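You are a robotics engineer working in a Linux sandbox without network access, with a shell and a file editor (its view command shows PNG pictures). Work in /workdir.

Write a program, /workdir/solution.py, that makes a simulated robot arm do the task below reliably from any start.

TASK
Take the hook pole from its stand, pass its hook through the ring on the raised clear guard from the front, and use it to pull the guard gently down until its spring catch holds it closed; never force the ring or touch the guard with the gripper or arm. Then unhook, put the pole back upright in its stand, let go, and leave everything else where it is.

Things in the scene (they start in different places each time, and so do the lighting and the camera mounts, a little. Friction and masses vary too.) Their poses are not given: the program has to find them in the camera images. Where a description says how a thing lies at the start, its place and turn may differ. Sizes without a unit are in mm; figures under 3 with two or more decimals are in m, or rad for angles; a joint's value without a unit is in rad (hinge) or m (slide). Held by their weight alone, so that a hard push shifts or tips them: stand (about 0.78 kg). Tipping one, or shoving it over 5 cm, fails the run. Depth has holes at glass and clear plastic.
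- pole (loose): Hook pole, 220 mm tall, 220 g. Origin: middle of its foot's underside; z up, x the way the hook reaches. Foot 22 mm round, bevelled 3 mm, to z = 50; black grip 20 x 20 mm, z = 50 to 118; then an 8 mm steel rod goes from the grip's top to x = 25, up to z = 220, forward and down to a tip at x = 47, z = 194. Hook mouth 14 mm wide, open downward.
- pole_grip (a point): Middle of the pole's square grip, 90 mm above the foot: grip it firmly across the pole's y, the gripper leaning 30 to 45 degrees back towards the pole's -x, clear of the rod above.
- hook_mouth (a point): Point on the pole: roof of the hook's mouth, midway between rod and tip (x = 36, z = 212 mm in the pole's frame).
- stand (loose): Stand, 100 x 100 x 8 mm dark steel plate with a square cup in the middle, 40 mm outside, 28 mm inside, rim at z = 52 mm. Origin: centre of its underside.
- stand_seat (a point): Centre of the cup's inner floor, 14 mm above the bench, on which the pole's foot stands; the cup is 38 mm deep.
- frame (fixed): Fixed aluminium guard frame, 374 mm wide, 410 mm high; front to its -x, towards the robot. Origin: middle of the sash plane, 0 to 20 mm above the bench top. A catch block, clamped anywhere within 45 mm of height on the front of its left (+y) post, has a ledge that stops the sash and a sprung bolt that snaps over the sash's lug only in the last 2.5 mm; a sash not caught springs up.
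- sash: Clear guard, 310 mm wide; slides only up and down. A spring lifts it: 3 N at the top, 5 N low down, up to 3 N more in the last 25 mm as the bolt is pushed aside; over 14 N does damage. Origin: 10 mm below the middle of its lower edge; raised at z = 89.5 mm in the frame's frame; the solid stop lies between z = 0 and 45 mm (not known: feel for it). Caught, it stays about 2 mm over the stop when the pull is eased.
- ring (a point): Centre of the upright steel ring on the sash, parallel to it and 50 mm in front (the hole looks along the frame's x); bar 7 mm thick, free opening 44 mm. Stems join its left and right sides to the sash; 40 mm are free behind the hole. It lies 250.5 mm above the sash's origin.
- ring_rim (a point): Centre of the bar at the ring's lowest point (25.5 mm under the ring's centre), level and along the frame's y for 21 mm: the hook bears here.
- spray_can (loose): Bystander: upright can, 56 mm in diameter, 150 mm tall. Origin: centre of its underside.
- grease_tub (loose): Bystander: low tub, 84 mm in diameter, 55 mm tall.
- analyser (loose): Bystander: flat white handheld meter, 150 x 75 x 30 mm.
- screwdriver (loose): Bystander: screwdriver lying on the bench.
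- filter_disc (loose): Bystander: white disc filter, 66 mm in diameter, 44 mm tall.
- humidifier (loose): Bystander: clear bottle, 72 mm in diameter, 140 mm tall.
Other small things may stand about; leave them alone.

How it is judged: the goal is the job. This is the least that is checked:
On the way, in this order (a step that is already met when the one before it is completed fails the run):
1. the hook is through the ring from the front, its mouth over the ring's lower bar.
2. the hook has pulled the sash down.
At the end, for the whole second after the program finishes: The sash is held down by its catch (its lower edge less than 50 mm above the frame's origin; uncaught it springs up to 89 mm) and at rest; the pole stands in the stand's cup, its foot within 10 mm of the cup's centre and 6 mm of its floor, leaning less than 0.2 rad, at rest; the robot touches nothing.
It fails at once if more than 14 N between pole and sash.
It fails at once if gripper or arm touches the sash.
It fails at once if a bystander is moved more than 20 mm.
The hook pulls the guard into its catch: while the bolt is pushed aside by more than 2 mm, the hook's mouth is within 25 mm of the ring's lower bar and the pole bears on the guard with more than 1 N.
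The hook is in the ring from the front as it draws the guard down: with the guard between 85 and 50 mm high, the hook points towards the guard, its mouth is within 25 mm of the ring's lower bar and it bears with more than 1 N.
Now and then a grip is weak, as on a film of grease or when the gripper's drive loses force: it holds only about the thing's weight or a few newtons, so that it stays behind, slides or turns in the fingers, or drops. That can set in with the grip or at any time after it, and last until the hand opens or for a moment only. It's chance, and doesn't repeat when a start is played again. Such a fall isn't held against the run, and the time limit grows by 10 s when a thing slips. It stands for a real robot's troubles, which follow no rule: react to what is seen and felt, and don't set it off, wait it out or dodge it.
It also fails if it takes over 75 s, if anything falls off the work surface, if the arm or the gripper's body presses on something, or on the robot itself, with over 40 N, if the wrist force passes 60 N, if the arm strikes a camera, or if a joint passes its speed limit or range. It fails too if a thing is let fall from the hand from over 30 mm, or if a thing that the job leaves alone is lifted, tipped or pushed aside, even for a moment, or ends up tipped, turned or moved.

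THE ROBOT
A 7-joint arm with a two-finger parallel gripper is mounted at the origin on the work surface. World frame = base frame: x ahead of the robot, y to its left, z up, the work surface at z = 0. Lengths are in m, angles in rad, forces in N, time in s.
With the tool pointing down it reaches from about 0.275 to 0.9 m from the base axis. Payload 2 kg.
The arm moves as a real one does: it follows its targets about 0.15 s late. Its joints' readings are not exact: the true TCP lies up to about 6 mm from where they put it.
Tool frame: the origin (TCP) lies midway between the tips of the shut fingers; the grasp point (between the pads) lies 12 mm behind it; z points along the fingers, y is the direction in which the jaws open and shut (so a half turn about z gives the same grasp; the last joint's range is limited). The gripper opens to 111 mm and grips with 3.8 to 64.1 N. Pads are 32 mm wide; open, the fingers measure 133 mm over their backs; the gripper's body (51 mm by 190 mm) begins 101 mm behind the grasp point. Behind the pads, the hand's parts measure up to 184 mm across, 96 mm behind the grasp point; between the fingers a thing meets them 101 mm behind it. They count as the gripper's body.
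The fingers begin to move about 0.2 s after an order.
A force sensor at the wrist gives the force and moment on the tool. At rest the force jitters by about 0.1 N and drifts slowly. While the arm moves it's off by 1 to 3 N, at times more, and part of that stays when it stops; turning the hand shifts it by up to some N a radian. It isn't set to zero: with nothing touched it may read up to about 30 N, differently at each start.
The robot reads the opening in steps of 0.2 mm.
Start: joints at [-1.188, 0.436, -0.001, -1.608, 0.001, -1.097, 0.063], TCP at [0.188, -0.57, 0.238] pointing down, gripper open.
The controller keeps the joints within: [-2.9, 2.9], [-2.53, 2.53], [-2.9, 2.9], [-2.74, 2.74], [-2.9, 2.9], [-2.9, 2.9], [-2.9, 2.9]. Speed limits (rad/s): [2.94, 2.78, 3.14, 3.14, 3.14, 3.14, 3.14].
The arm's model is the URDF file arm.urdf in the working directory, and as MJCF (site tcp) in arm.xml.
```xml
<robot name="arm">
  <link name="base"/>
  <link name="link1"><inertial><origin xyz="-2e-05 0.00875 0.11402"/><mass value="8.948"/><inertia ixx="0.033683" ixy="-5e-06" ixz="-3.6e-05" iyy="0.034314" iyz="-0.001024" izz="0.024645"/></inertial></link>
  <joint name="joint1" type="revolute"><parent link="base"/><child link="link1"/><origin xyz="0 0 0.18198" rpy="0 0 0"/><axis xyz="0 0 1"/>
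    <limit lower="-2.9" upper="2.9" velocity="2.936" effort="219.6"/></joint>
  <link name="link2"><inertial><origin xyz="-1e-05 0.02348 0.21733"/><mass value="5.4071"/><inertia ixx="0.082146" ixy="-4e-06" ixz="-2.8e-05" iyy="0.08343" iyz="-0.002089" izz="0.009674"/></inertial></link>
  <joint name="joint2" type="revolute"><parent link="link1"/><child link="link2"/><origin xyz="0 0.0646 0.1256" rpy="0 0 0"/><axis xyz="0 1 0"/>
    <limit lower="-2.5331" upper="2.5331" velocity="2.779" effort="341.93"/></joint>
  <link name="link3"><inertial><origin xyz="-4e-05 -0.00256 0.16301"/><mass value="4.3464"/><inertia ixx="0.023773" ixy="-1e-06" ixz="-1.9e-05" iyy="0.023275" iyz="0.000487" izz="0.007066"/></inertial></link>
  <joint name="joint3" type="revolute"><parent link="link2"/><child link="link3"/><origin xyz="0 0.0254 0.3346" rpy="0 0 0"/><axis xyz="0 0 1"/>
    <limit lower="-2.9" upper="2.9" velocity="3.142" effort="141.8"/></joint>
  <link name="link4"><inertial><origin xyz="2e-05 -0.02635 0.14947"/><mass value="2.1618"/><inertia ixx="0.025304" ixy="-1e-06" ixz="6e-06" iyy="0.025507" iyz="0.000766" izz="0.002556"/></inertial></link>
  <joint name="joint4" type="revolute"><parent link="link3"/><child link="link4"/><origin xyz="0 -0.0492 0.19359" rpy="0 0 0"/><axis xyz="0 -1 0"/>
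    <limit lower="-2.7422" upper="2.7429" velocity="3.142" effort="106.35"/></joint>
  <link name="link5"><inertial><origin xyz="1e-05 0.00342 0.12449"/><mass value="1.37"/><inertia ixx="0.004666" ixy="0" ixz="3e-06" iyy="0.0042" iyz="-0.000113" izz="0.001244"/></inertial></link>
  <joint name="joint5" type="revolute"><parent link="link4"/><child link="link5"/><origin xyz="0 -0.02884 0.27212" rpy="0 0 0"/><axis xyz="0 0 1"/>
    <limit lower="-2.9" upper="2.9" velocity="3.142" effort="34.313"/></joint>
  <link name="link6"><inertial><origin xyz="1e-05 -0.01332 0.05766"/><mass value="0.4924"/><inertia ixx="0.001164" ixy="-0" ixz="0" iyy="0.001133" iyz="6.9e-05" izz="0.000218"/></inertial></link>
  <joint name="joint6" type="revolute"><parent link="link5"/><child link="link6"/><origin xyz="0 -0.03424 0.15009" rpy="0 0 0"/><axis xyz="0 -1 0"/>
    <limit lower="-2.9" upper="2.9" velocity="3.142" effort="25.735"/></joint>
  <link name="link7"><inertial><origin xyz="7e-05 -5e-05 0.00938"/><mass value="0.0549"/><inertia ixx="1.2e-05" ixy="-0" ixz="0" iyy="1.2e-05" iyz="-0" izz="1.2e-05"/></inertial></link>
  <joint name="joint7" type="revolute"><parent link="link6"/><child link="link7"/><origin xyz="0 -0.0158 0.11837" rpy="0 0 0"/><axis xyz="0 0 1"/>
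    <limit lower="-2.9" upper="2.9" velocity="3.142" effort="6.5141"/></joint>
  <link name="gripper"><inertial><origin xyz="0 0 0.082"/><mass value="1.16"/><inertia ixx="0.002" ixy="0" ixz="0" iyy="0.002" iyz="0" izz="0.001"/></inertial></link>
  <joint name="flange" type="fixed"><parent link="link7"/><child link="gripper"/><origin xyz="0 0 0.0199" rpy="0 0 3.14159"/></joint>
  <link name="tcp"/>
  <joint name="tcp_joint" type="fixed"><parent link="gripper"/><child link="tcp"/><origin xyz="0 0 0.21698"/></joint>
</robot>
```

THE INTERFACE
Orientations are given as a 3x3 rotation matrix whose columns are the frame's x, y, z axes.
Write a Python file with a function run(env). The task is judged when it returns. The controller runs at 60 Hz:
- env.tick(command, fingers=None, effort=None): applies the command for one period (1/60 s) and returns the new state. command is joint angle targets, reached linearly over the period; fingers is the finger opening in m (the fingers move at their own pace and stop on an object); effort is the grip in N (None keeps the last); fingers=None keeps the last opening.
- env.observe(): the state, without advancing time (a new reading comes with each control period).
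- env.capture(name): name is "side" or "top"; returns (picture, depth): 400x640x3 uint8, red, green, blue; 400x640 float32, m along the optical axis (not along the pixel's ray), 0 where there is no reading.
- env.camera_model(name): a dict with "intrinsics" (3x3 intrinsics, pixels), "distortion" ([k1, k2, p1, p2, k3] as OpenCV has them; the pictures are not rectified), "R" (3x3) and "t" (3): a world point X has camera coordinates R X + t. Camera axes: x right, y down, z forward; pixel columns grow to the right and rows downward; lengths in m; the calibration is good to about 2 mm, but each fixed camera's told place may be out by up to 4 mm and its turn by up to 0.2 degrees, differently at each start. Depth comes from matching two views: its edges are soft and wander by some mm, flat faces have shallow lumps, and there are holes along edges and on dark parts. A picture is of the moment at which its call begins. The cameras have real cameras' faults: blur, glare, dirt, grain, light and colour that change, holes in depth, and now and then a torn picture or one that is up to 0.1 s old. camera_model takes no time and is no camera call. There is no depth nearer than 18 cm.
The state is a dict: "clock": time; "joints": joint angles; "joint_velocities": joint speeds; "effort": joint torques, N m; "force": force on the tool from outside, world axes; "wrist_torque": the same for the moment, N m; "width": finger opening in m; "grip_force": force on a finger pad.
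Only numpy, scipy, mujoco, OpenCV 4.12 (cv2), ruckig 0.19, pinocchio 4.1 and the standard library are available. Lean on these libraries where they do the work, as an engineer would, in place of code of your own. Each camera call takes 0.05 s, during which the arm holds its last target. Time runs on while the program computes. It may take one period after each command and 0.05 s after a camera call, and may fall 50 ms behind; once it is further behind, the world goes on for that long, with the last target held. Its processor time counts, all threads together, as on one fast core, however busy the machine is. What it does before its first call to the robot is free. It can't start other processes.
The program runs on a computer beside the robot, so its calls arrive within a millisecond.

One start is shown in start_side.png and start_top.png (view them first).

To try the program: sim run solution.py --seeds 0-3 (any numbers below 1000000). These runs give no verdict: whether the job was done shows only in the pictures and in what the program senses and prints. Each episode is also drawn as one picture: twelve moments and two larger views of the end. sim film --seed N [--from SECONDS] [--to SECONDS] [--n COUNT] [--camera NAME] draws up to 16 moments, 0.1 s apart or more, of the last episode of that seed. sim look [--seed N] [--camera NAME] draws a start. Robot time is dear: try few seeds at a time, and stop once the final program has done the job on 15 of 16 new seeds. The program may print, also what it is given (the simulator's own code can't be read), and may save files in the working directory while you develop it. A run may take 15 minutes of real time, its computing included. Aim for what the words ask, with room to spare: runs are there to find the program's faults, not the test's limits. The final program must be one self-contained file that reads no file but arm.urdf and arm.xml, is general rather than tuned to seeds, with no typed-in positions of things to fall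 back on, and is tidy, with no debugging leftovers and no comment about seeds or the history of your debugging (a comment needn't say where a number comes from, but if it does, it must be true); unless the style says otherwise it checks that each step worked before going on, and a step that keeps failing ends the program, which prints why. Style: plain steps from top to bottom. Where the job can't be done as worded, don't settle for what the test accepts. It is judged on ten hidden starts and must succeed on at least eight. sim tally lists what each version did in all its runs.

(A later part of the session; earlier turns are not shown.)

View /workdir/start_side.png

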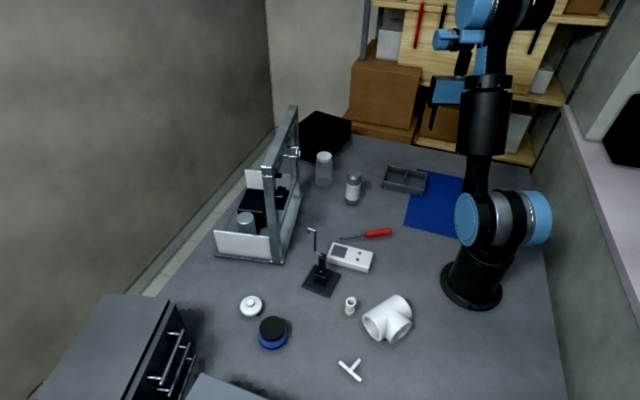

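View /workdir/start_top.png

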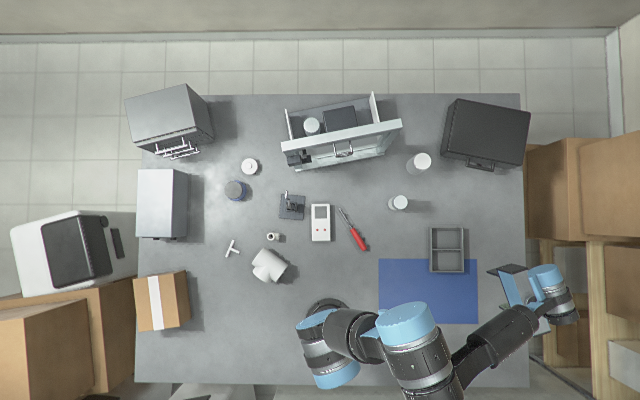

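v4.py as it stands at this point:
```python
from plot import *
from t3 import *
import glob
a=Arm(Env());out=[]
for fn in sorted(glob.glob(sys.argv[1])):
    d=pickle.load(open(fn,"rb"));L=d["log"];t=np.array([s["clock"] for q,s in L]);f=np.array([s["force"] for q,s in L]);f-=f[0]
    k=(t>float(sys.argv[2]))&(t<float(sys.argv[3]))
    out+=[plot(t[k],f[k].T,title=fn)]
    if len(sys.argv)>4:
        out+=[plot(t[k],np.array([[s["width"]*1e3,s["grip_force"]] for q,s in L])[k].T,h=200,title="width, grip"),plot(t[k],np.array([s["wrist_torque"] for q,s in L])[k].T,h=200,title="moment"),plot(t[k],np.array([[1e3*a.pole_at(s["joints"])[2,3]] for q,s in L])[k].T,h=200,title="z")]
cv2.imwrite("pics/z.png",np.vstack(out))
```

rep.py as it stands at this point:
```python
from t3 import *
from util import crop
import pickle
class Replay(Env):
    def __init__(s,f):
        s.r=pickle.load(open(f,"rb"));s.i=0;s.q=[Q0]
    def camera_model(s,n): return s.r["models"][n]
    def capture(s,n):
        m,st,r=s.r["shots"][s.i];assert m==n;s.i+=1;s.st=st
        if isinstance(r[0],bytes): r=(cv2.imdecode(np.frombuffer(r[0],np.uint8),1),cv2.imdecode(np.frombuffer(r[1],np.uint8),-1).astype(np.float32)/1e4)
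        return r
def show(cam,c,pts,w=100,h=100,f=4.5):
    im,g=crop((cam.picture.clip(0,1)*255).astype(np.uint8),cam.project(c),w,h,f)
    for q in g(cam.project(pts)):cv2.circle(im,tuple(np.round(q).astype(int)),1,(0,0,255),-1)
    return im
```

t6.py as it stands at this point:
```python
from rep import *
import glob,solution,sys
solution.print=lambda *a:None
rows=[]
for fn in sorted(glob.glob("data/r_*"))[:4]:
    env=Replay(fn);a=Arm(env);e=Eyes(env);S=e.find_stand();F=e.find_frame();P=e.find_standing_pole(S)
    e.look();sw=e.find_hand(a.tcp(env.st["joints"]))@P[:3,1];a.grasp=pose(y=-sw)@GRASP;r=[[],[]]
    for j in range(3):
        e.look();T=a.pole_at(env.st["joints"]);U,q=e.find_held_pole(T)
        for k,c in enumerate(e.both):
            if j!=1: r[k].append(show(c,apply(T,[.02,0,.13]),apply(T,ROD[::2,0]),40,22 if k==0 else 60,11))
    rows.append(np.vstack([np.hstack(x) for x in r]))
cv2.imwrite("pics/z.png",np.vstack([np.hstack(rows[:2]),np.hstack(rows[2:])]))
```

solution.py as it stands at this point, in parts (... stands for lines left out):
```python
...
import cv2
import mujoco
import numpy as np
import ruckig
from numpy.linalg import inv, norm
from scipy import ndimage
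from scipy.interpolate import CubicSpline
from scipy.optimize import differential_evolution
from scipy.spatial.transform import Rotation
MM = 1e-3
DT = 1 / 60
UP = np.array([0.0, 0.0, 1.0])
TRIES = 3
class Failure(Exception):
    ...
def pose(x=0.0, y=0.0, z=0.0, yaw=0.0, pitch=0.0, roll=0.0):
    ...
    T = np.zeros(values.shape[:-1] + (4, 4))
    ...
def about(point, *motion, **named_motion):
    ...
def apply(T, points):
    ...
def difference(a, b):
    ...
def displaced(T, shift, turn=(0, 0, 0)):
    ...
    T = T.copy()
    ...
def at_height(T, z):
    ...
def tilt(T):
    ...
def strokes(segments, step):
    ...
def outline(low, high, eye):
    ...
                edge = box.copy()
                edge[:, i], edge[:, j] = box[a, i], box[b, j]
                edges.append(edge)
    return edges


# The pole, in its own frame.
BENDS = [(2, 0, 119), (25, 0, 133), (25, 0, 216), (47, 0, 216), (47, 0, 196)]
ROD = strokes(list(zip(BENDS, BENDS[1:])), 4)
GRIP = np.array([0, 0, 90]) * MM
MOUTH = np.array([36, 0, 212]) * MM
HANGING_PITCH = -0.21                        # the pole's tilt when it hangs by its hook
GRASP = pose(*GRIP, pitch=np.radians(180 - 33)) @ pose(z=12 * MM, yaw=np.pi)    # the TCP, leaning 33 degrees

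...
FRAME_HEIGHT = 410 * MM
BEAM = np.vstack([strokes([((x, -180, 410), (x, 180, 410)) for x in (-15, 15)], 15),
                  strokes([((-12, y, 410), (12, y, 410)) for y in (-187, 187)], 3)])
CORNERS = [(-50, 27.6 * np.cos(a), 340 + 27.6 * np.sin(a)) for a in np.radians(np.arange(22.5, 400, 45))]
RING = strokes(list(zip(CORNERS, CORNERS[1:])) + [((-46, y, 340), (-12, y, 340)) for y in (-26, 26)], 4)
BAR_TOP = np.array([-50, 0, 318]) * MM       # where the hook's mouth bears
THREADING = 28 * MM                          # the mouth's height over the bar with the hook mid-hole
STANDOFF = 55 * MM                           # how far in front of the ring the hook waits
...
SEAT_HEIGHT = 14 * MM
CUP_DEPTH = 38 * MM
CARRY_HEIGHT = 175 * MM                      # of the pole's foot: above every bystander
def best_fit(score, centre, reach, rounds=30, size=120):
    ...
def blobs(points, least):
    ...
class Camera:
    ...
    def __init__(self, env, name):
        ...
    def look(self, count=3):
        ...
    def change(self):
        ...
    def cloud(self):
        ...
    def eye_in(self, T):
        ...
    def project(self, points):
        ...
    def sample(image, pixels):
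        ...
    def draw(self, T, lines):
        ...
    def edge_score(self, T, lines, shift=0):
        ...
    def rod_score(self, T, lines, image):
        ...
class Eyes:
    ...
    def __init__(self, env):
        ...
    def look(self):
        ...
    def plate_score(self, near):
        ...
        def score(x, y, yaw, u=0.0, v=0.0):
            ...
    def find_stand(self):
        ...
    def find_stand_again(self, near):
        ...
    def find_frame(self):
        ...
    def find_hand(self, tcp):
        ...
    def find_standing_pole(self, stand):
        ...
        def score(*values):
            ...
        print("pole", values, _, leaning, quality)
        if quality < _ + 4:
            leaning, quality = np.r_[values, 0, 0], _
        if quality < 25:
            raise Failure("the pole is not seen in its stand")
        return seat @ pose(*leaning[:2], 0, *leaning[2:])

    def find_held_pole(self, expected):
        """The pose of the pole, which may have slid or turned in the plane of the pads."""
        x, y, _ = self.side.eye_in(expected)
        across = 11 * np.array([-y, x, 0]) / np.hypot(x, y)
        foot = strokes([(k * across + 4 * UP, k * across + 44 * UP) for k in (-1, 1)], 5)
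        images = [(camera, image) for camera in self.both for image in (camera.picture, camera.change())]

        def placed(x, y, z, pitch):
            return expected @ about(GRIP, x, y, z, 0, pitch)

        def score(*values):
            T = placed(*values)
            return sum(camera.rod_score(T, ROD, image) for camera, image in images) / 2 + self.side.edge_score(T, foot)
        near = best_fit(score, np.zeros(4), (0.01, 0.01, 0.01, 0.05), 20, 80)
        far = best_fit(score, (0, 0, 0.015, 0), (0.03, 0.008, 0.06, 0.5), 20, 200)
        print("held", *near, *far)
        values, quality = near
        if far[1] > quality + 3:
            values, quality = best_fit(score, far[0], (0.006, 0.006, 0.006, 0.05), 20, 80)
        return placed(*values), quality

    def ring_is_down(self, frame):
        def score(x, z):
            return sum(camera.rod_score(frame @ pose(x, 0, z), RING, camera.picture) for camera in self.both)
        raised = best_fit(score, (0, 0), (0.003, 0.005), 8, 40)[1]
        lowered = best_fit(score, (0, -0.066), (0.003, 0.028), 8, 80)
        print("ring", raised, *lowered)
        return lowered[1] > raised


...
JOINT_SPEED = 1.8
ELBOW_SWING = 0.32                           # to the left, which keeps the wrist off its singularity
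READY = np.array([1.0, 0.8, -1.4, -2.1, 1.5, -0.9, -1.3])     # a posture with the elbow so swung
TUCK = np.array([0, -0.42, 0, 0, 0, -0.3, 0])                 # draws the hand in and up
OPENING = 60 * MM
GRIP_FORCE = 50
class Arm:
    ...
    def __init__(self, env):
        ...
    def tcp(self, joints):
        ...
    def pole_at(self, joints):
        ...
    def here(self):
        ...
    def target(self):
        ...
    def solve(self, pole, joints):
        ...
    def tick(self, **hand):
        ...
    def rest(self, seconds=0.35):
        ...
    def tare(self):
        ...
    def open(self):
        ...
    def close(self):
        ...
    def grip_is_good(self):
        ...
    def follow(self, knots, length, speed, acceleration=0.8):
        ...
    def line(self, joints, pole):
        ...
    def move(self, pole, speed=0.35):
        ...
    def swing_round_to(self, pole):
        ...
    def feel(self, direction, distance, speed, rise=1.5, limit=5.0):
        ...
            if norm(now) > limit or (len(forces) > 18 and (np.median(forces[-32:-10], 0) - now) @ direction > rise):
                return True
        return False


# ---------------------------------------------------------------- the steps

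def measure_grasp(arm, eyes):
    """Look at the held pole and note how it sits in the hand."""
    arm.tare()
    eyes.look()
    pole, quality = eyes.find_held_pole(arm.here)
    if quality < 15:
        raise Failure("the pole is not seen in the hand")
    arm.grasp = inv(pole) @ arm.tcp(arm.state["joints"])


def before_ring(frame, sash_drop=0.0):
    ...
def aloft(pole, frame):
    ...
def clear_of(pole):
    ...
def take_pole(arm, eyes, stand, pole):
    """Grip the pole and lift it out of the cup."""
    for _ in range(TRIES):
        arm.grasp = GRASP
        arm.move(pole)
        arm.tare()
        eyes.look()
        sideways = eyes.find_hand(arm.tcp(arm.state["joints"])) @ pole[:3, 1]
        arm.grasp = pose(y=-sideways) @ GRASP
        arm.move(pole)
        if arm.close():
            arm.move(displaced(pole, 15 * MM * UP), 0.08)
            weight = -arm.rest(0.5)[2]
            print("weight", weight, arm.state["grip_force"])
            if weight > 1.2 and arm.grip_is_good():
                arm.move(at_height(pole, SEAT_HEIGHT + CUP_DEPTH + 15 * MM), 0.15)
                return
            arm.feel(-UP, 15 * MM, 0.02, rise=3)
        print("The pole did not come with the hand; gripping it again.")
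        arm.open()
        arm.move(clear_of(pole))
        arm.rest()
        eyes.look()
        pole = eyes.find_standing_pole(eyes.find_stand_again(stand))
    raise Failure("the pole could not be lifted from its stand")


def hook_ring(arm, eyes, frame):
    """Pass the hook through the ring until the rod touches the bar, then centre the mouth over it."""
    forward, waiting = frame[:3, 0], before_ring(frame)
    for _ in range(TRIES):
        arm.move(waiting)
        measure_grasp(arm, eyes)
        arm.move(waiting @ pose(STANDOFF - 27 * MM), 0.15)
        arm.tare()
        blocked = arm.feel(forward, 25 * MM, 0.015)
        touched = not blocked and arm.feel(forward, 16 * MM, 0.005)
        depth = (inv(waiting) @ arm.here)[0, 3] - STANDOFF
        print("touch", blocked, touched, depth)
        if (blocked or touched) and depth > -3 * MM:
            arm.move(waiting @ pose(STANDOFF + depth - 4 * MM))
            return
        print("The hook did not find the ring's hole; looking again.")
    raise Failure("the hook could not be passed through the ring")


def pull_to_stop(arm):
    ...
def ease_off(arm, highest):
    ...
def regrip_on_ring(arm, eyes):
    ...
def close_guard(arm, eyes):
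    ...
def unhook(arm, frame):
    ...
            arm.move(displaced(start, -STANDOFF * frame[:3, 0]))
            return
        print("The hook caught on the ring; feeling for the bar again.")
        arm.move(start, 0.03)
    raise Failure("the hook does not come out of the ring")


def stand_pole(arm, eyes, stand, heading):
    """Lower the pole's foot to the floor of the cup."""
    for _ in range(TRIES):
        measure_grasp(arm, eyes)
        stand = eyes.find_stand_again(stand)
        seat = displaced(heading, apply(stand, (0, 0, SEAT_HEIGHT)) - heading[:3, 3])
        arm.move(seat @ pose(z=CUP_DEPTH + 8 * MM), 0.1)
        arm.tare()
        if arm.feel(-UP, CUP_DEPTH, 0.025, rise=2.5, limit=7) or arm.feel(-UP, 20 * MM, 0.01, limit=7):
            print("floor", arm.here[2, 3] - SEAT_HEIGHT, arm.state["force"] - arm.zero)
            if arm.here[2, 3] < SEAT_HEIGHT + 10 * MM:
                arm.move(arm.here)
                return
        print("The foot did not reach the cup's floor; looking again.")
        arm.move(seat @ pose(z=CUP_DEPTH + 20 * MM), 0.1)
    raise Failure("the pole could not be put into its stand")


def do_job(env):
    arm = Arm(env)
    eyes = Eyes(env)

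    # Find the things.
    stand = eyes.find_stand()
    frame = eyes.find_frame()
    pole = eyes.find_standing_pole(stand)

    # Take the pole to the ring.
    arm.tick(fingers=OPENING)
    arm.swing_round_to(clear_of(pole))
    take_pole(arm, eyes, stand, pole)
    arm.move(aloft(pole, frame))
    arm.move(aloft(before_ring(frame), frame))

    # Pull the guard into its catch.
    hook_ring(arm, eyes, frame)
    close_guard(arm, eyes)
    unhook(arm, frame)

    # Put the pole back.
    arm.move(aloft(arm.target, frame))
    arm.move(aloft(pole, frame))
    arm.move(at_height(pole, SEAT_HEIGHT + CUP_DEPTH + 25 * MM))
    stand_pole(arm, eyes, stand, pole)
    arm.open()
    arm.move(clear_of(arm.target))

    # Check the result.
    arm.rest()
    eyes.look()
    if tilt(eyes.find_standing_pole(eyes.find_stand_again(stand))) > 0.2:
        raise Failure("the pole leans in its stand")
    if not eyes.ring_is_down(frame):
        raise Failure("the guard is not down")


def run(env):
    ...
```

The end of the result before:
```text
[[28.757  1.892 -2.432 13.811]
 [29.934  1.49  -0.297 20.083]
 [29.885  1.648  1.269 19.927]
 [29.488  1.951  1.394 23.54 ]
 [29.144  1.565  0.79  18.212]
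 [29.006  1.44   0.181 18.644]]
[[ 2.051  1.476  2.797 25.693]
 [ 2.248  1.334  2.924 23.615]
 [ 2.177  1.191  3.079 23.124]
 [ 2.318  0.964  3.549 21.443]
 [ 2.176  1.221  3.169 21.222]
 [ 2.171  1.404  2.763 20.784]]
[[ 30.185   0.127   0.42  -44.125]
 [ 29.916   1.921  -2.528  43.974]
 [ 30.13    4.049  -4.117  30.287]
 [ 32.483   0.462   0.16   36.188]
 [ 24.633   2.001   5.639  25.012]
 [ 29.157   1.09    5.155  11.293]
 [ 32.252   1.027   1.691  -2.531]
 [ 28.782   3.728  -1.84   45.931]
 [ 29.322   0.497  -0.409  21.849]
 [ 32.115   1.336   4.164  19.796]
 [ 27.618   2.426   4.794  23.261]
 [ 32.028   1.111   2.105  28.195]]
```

```bash
cd /workdir; python3 - <<'E'
s=open("solution.py").read()
def rep(a,b):
    global s
    assert a in s,a
    s=s.replace(a,b)
rep("(2, 0, 119), (25, 0, 133)","(2, 0, 117), (25, 0, 129)")
a=s.index("        near = best_fit(score, np.zeros(4), (0.01");b=s.index("    def ring_is_down")
s=s[:a]+'''        (x, y), unmoved = best_fit(lambda x, y: score(x, y, 0, 0), (0, 0), (0.008, 0.008), 10, 40)
        rough, _ = best_fit(score, (0, 0, 0.015, 0), (0.03, 0.008, 0.06, 0.5), 20, 200)
        values, moved = best_fit(score, rough, (0.006, 0.006, 0.006, 0.05), 15, 80)
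        print("held", x, y, unmoved, values, moved)
        if moved > unmoved + (0 if doubtful else 5):
            return placed(*values), moved
        return placed(x, y, 0, 0), unmoved

'''+s[b:]
rep('''def find_held_pole(self, expected):
        """The pose of the pole, which may have slid or turned in the plane of the pads."""''','''def find_held_pole(self, expected, doubtful):
        """The pose of the pole, which may have slid or turned in the plane of the pads.

        The pictures tell height and tilt less exactly than the joints do, so unless
        the expected pose is doubtful, a slip is believed only if it fits clearly better.
        """''')
rep("def measure_grasp(arm, eyes):","def measure_grasp(arm, eyes, doubtful=False):")
rep("find_held_pole(arm.here)","find_held_pole(arm.here, doubtful)")
rep('''    for _ in range(TRIES):
        arm.move(waiting)
        measure_grasp(arm, eyes)
        arm.move(waiting @ pose(STANDOFF - 27 * MM), 0.15)''','''    for attempt, higher in enumerate((0, 0, 6 * MM, -6 * MM)):
        waiting = before_ring(frame) @ pose(z=higher)
        arm.move(waiting)
        measure_grasp(arm, eyes, doubtful=attempt > 0)
        arm.move(waiting @ pose(STANDOFF - 27 * MM), 0.15)''')
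rep("forward, waiting = frame[:3, 0], before_ring(frame)","forward = frame[:3, 0]")
a=s.index("def stand_pole");b=s.index("def do_job")
s=s[:a]+'''def stand_pole(arm, eyes, stand, heading):
    """Lower the pole's foot to the floor of the cup."""
    for attempt, farther in enumerate((0, 0, 6 * MM, -6 * MM)):
        measure_grasp(arm, eyes, doubtful=attempt > 0)
        stand = eyes.find_stand_again(stand)
        seat = displaced(heading, apply(stand, (0, 0, SEAT_HEIGHT)) - heading[:3, 3]) @ pose(farther)
        arm.move(seat @ pose(z=CUP_DEPTH + 8 * MM), 0.1)
        arm.tare()
        if arm.feel(-UP, CUP_DEPTH + 2 * MM, 0.022, rise=3, limit=7) or arm.feel(-UP, 16 * MM, 0.005, limit=7):
            print("floor", arm.here[2, 3] - SEAT_HEIGHT, arm.state["force"] - arm.zero)
            if arm.here[2, 3] < SEAT_HEIGHT + 10 * MM:
                arm.move(displaced(arm.here, 0.5 * MM * UP))
                return
        print("The foot did not reach the cup's floor; looking again.")
        arm.move(seat @ pose(z=CUP_DEPTH + 25 * MM), 0.1)
    raise Failure("the pole could not be put into its stand")


'''+s[b:]
open("solution.py","w").write(s)
E
mkdir -p old; mv data/r_* old/; cat solution.py wrap.py > dev.py; sim run dev.py --seeds 6-13 | grep -v drawn
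```

```text
seed 6: ran (45.9 s, 2.63 s of it while the program computed)
  peaks (forces smoothed over 0.04 s; joint_speed as a share of its limit): {'wrist_N': 6.46, 'joint_speed': 0.5}
  printed:
      1.0 stand [0.4471, -0.2076] -0.8131 0.5949 54.95
      1.1 frame 0.6763 -0.0232 0.0064 0.0054 -0.0482 84.9171
      1.2 pole [-0.0023, 0.0039, -0.1974] 44.7458 [-0.0012, 0.004, -0.1594, -0.0055, 0.0075] 44.849
      5.2 hand [-0.0028, -0.0016, 0.0028] 67.3715
      7.5 weight 2.5866 49.5941
     11.6 held 0.002 0.0026 35.8655 [0.001, 0.0031, 0.0039, 0.0284] 38.2569
     15.6 touch False True 0.0041
     18.4 bar 0.0286
     22.1 bolt 0.0524
     26.9 stop True 0.0282
     27.4 eased 0.0057
     28.3 held 0.0025 -0.0033 32.8707 [-0.0005, -0.0018, 0.0023, 0.0354] 34.8336
     37.0 held -0.0047 0.0045 32.4194 [-0.007, 0.0079, 0.0044, 0.0052] 34.3103
     37.0 stand moved 0.0013 0.0006 0.0158 54.9533
     41.1 floor -0.0002 [-1.8475, 1.4961, 4.489]
     43.8 stand moved 0.0005 -0.0024 0.0222 57.2988
     44.0 pole [0.0013, -0.0013, -0.2725] 44.2497 [-0.0002, 0.0039, -0.2086, 0.0144, 0.035] 44.8438
     44.0 ring 24.596 [0.0012, -0.0747] 42.752
     44.0 Done: the guard is closed and the pole is back in its stand.
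    log 065756_0.0112
seed 7: ran (44.0 s, 2.58 s of it while the program computed)
  peaks (forces smoothed over 0.04 s; joint_speed as a share of its limit): {'wrist_N': 5.5, 'joint_speed': 0.62}
  printed:
      0.9 stand [0.5284, 0.3355] -1.2449 0.786 77.6213
      1.0 frame 0.6824 0.055 0.012 0.0125 -0.1076 82.2643
      1.2 pole [0.0013, 0.0011, 0.1593] 49.7073 [0.0005, 0.0035, 0.2082, -0.0012, 0.0203] 50.0868
      5.3 hand [-0.0016, -0.003, -0.0007] 88.8224
      7.6 weight 2.6769 49.6382
     11.9 held 0.0014 0.0012 41.0286 [0.0006, 0.0012, 0.0001, 0.0144] 41.5884
     15.6 touch False True 0.0029
     18.3 bar 0.0266
     20.1 bolt 0.0258
     25.0 stop True 0.0284
     25.5 eased 0.0058
     26.4 held 0.0017 0.0001 34.5377 [-0.0019, 0.001, -0.0064, 0.0168] 35.7319
     35.2 held -0.003 0.0023 34.2618 [-0.0033, -0.0002, -0.0076, 0.0112] 38.0675
     35.2 stand moved 0.0008 0.0004 -0.0109 65.4881
     39.2 floor -0.0 [-0.4236, 0.0192, 3.6332]
     41.9 stand moved 0.0003 -0.0002 -0.0129 77.3324
     42.0 pole [0.001, -0.0016, 0.1048] 50.4358 [-0.0015, 0.0039, 0.2305, 0.0108, 0.0516] 51.6367
     42.0 ring 23.8895 [-0.0016, -0.0479] 46.5232
     42.0 Done: the guard is closed and the pole is back in its stand.
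    log 065755_0.0090
seed 8: ran (44.42 s, 2.68 s of it while the program computed)
  peaks (forces smoothed over 0.04 s; joint_speed as a share of its limit): {'wrist_N': 5.89, 'joint_speed': 0.5}
  printed:
      1.0 stand [0.4698, -0.2885] 0.5156 -0.3543 60.5454
      1.1 frame 0.6241 0.054 0.0015 0.0045 0.1167 85.9696
      1.3 pole [-0.0005, -0.0021, 0.0041] 44.2848 [-0.0011, 0.0012, 0.0359, 0.0025, 0.0212] 44.3926
      5.2 hand [0.0014, -0.0013, 0.0033] 63.7117
      7.5 weight 2.7381 49.7805
     12.0 held 0.0014 0.0027 36.3351 [0.0002, 0.0019, -0.0013, 0.025] 39.258
     15.6 touch False True 0.0024
     18.2 bar 0.0259
     20.7 bolt 0.0349
     25.5 stop True 0.0283
     25.9 eased 0.0037
     26.9 held 0.0013 -0.005 30.5313 [-0.0008, -0.0049, -0.0083, 0.0195] 35.0094
     35.6 held -0.0007 0.0044 36.5088 [-0.0023, 0.0028, -0.0037, 0.0243] 39.1877
     35.6 stand moved 0.0019 0.0015 0.038 58.927
     39.6 floor -0.0002 [-0.8541, 0.142, 4.5716]
     42.3 stand moved -0.0003 0.0001 -0.001 61.5144
     42.5 pole [0.0019, -0.0033, 0.1202] 41.8487 [-0.0015, 0.0008, 0.2177, 0.0129, 0.0402] 42.1115
     42.5 ring 28.0009 [0.0006, -0.0601] 40.0678
     42.5 Done: the guard is closed and the pole is back in its stand.
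    log 065755_0.0247
seed 9: ran (43.19 s, 2.67 s of it while the program computed)
  peaks (forces smoothed over 0.04 s; joint_speed as a share of its limit): {'wrist_N': 5.81, 'joint_speed': 0.43}
  printed:
      1.0 stand [0.5965, -0.1883] 0.2998 2.0612 62.4112
      1.1 frame 0.6994 -0.0287 0.0056 0.0085 0.1141 77.4847
      1.3 pole [0.0007, 0.0009, -0.087] 45.0377 [0.0007, 0.0022, 0.0282, -0.0009, 0.0231] 45.4529
      5.2 hand [0.0049, 0.0003, 0.0095] 58.6615
      7.4 weight 2.2226 49.758
     11.4 held -0.0004 0.0028 40.3702 [-0.0013, 0.0021, -0.0014, 0.0177] 41.6164
     15.0 touch False True 0.0025
     17.6 bar 0.0246
     19.7 bolt 0.0298
     24.5 stop True 0.0283
     25.0 eased 0.0057
     25.9 held -0.0015 0.0001 26.659 [-0.0176, -0.0026, -0.0033, 0.2765] 29.6163
     34.4 held 0.0036 -0.0018 36.1732 [0.0031, -0.0025, -0.0018, 0.0176] 36.7946
     34.5 stand moved 0.0012 -0.0025 -0.0167 47.8557
     38.4 floor 0.0 [-0.7638, 1.3333, 3.7682]
     41.1 stand moved 0.0004 -0.0002 0.0047 61.688
     41.2 pole [-0.0004, -0.0028, -0.1285] 43.7465 [0.0003, 0.002, -0.006, -0.0052, 0.0416] 44.089
     41.2 ring 29.4166 [0.0012, -0.0528] 40.5202
     41.2 Done: the guard is closed and the pole is back in its stand.
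    log 065756_0.0179
seed 10: ran (52.76 s, 3.01 s of it while the program computed)
  peaks (forces smoothed over 0.04 s; joint_speed as a share of its limit): {'wrist_N': 7.23, 'joint_speed': 0.62}
  printed:
      0.9 stand [0.4589, 0.2953] 0.3889 1.7632 71.0905
      1.0 frame 0.6982 -0.0421 0.0133 0.0133 -0.1419 76.8116
      1.2 pole [-0.0004, -0.002, 0.0284] 44.578 [0.0012, -0.001, 0.0603, -0.0109, 0.0083] 44.7227
      5.4 hand [0.0027, 0.0009, 0.0023] 87.5395
      7.6 weight 1.9696 49.9864
      8.4 The pole did not come with the hand; gripping it again.
     10.8 stand moved 0.0003 0.0003 0.0054 71.0187
     11.0 pole [0.0001, -0.0017, -0.144] 44.085 [0.0015, 0.0004, -0.0637, -0.0064, 0.0255] 44.7658
     12.8 hand [0.0031, 0.0008, 0.0047] 86.8703
     15.1 weight 2.5289 49.8514
     19.5 held 0.0013 -0.0032 33.5585 [0.0013, -0.003, 0.0004, -0.0002] 33.6341
     23.8 touch False True 0.0058
     26.6 bar 0.0277
     28.6 bolt 0.0279
     33.4 stop True 0.0284
     33.9 eased 0.0057
     34.8 held 0.0015 0.0014 26.5187 [-0.0179, 0.0025, 0.0435, 0.1061] 30.3227
     43.8 held -0.0025 -0.0005 36.9198 [-0.003, -0.0003, -0.0007, 0.0081] 37.7277
     43.9 stand moved -0.0001 -0.0012 0.0158 63.6609
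     47.9 floor -0.0001 [-0.8215, -0.0717, 4.5704]
     50.5 stand moved 0.0004 -0.0002 0.0012 71.495
     50.7 pole [0.0002, 0.0013, -0.0131] 42.1896 [0.0007, 0.0014, -0.0108, -0.0041, 0.0011] 42.2833
     50.7 ring 23.4982 [0.0021, -0.0506] 42.6964
     50.7 Done: the guard is closed and the pole is back in its stand.
    log 065901_0.0196
seed 11: ran (44.25 s, 2.58 s of it while the program computed)
  peaks (forces smoothed over 0.04 s; joint_speed as a share of its limit): {'wrist_N': 5.86, 'joint_speed': 0.49}
  printed:
      0.9 stand [0.4391, -0.2095] -1.7779 -0.5804 61.7531
      1.0 frame 0.6561 -0.0006 0.0082 0.009 -0.1885 81.8398
      1.2 pole [0.0001, 0.0004, 0.0646] 44.0444 [-0.003, 0.004, 0.0927, 0.0202, 0.0312] 44.6085
      5.1 hand [-0.002, -0.0048, -0.0022] 60.6762
      7.5 weight 2.6052 49.4746
     11.7 held 0.0 0.007 25.6545 [0.0197, 0.0076, 0.004, -0.0232] 25.8128
     15.4 touch False True 0.0024
     18.0 bar 0.0261
     20.8 bolt 0.0386
     25.5 stop True 0.0283
     25.9 eased 0.0037
     26.9 held -0.0034 0.007 29.946 [-0.0041, 0.007, 0.0015, 0.0342] 32.5021
     35.4 held 0.005 -0.0077 33.9988 [0.0037, -0.0081, -0.0018, 0.026] 34.9986
     35.4 stand moved 0.0019 -0.0014 0.0165 55.2593
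     39.5 floor -0.0004 [-0.7715, 0.5556, 3.8702]
     42.1 stand moved -0.0002 -0.0035 -0.01 59.3092
     42.3 pole [0.0014, -0.0014, 0.1094] 44.8774 [-0.0008, 0.0, 0.1108, 0.0121, 0.0088] 45.2423
     42.3 ring 20.7678 [0.003, -0.0659] 38.2725
     42.3 Done: the guard is closed and the pole is back in its stand.
    log 065853_0.0251
seed 12: ran (44.13 s, 2.58 s of it while the program computed)
  peaks (forces smoothed over 0.04 s; joint_speed as a share of its limit): {'wrist_N': 5.73, 'joint_speed': 0.62}
  printed:
      0.9 stand [0.5278, 0.3558] 0.3715 0.2608 72.295
      1.0 frame 0.681 0.1617 0.0027 0.0014 -0.1249 100.3035
      1.2 pole [0.0014, -0.0005, -0.0709] 48.392 [-0.0023, 0.004, -0.0262, 0.0195, 0.0267] 50.4825
      5.4 hand [0.0007, 0.004, 0.0034] 82.2031
      7.7 weight 1.7371 49.9731
     11.8 held 0.0007 -0.0017 38.1633 [-0.0012, -0.0005, -0.0063, 0.0121] 40.0044
     16.2 touch False True 0.0066
     19.1 bar 0.0283
     20.5 bolt 0.0197
     25.3 stop True 0.0285
     25.8 eased 0.0057
     26.8 held -0.001 0.0011 25.3826 [-0.0017, 0.0019, -0.0066, 0.0241] 28.3702
     35.3 held 0.0012 -0.002 32.452 [0.0005, -0.0015, 0.0013, 0.0033] 33.0802
     35.4 stand moved -0.0004 0.0008 0.0008 56.8833
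     39.3 floor -0.0 [-1.1458, -2.216, 3.753]
     42.0 stand moved -0.0 0.0021 0.0086 71.9676
     42.2 pole [-0.0005, 0.0026, -0.0965] 49.6642 [-0.001, 0.004, -0.0393, 0.0, 0.017] 51.0929
     42.2 ring 25.3163 [0.0017, -0.0449] 42.7603
     42.2 Done: the guard is closed and the pole is back in its stand.
    log 065850_0.0048
seed 13: ran (47.04 s, 2.58 s of it while the program computed)
  peaks (forces smoothed over 0.04 s; joint_speed as a share of its limit): {'wrist_N': 6.92, 'joint_speed': 0.62}
  printed:
      0.9 stand [0.4115, 0.3358] 1.9548 0.3378 71.0165
      1.0 frame 0.6965 0.0518 0.0145 0.0135 -0.0909 88.8969
      1.2 pole [0.0006, -0.0011, 0.0294] 47.9542 [-0.0002, -0.0005, 0.0378, 0.0045, 0.0042] 48.0918
      5.5 hand [0.001, 0.0029, 0.005] 89.8609
      7.8 weight 1.8705 49.9928
     12.2 held -0.0002 -0.0018 36.9384 [0.0002, -0.0019, -0.0003, -0.0031] 37.113
     16.1 touch False True 0.0039
     18.9 bar 0.0292
     23.0 bolt 0.0564
     27.7 stop True 0.0283
     28.2 eased 0.0055
     29.2 held 0.004 -0.001 25.1756 [-0.0198, -0.0004, 0.0526, 0.1902] 26.7162
     38.2 held -0.0048 0.0028 38.1399 [-0.0044, 0.0033, 0.0018, -0.0036] 38.9199
     38.2 stand moved 0.0 -0.0008 -0.0072 63.2301
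     42.3 floor -0.0003 [-0.5416, 0.2023, 3.2366]
     45.0 stand moved 0.0001 0.0002 0.0051 70.17
     45.1 pole [0.0019, -0.0017, 0.05] 47.8682 [-0.0005, 0.0009, 0.1053, 0.011, 0.0211] 47.9686
     45.1 ring 16.6501 [0.0015, -0.0786] 42.0369
     45.1 Done: the guard is closed and the pole is back in its stand.
    log 065850_0.0149
8 run
```

```bash
cd /workdir; python3 v4.py "data/r_*0.0196*" 5 17 w; cat > t6.py <<'E'
from rep import *
import glob,solution,sys
solution.print=lambda *a:None
rows=[]
for tag in("0.0179","0.0251","0.0149","0.0048"):
    env=Replay(glob.glob(f"data/r_*{tag}*")[0]);a=Arm(env);e=Eyes(env);S=e.find_stand();F=e.find_frame();P=e.find_standing_pole(S)
    e.look();sw=e.find_hand(a.tcp(env.st["joints"]))@P[:3,1];a.grasp=pose(y=-sw)@GRASP;r=[[],[]]
    for j in range(3):
        e.look();T=a.pole_at(env.st["joints"])
        for k,c in enumerate(e.both):
            r[k].append(show(c,apply(T,[.02,0,.11]),apply(T,ROD[::2,0]),46,36 if k==0 else 76,7))
    rows.append(np.vstack([np.hstack(x) for x in r]))
cv2.imwrite("pics/z2.png",np.vstack([np.hstack(rows[:2]),np.hstack(rows[2:])]))
E
python3 t6.py
```

View /workdir/pics/z.png

View /workdir/pics/z2.png

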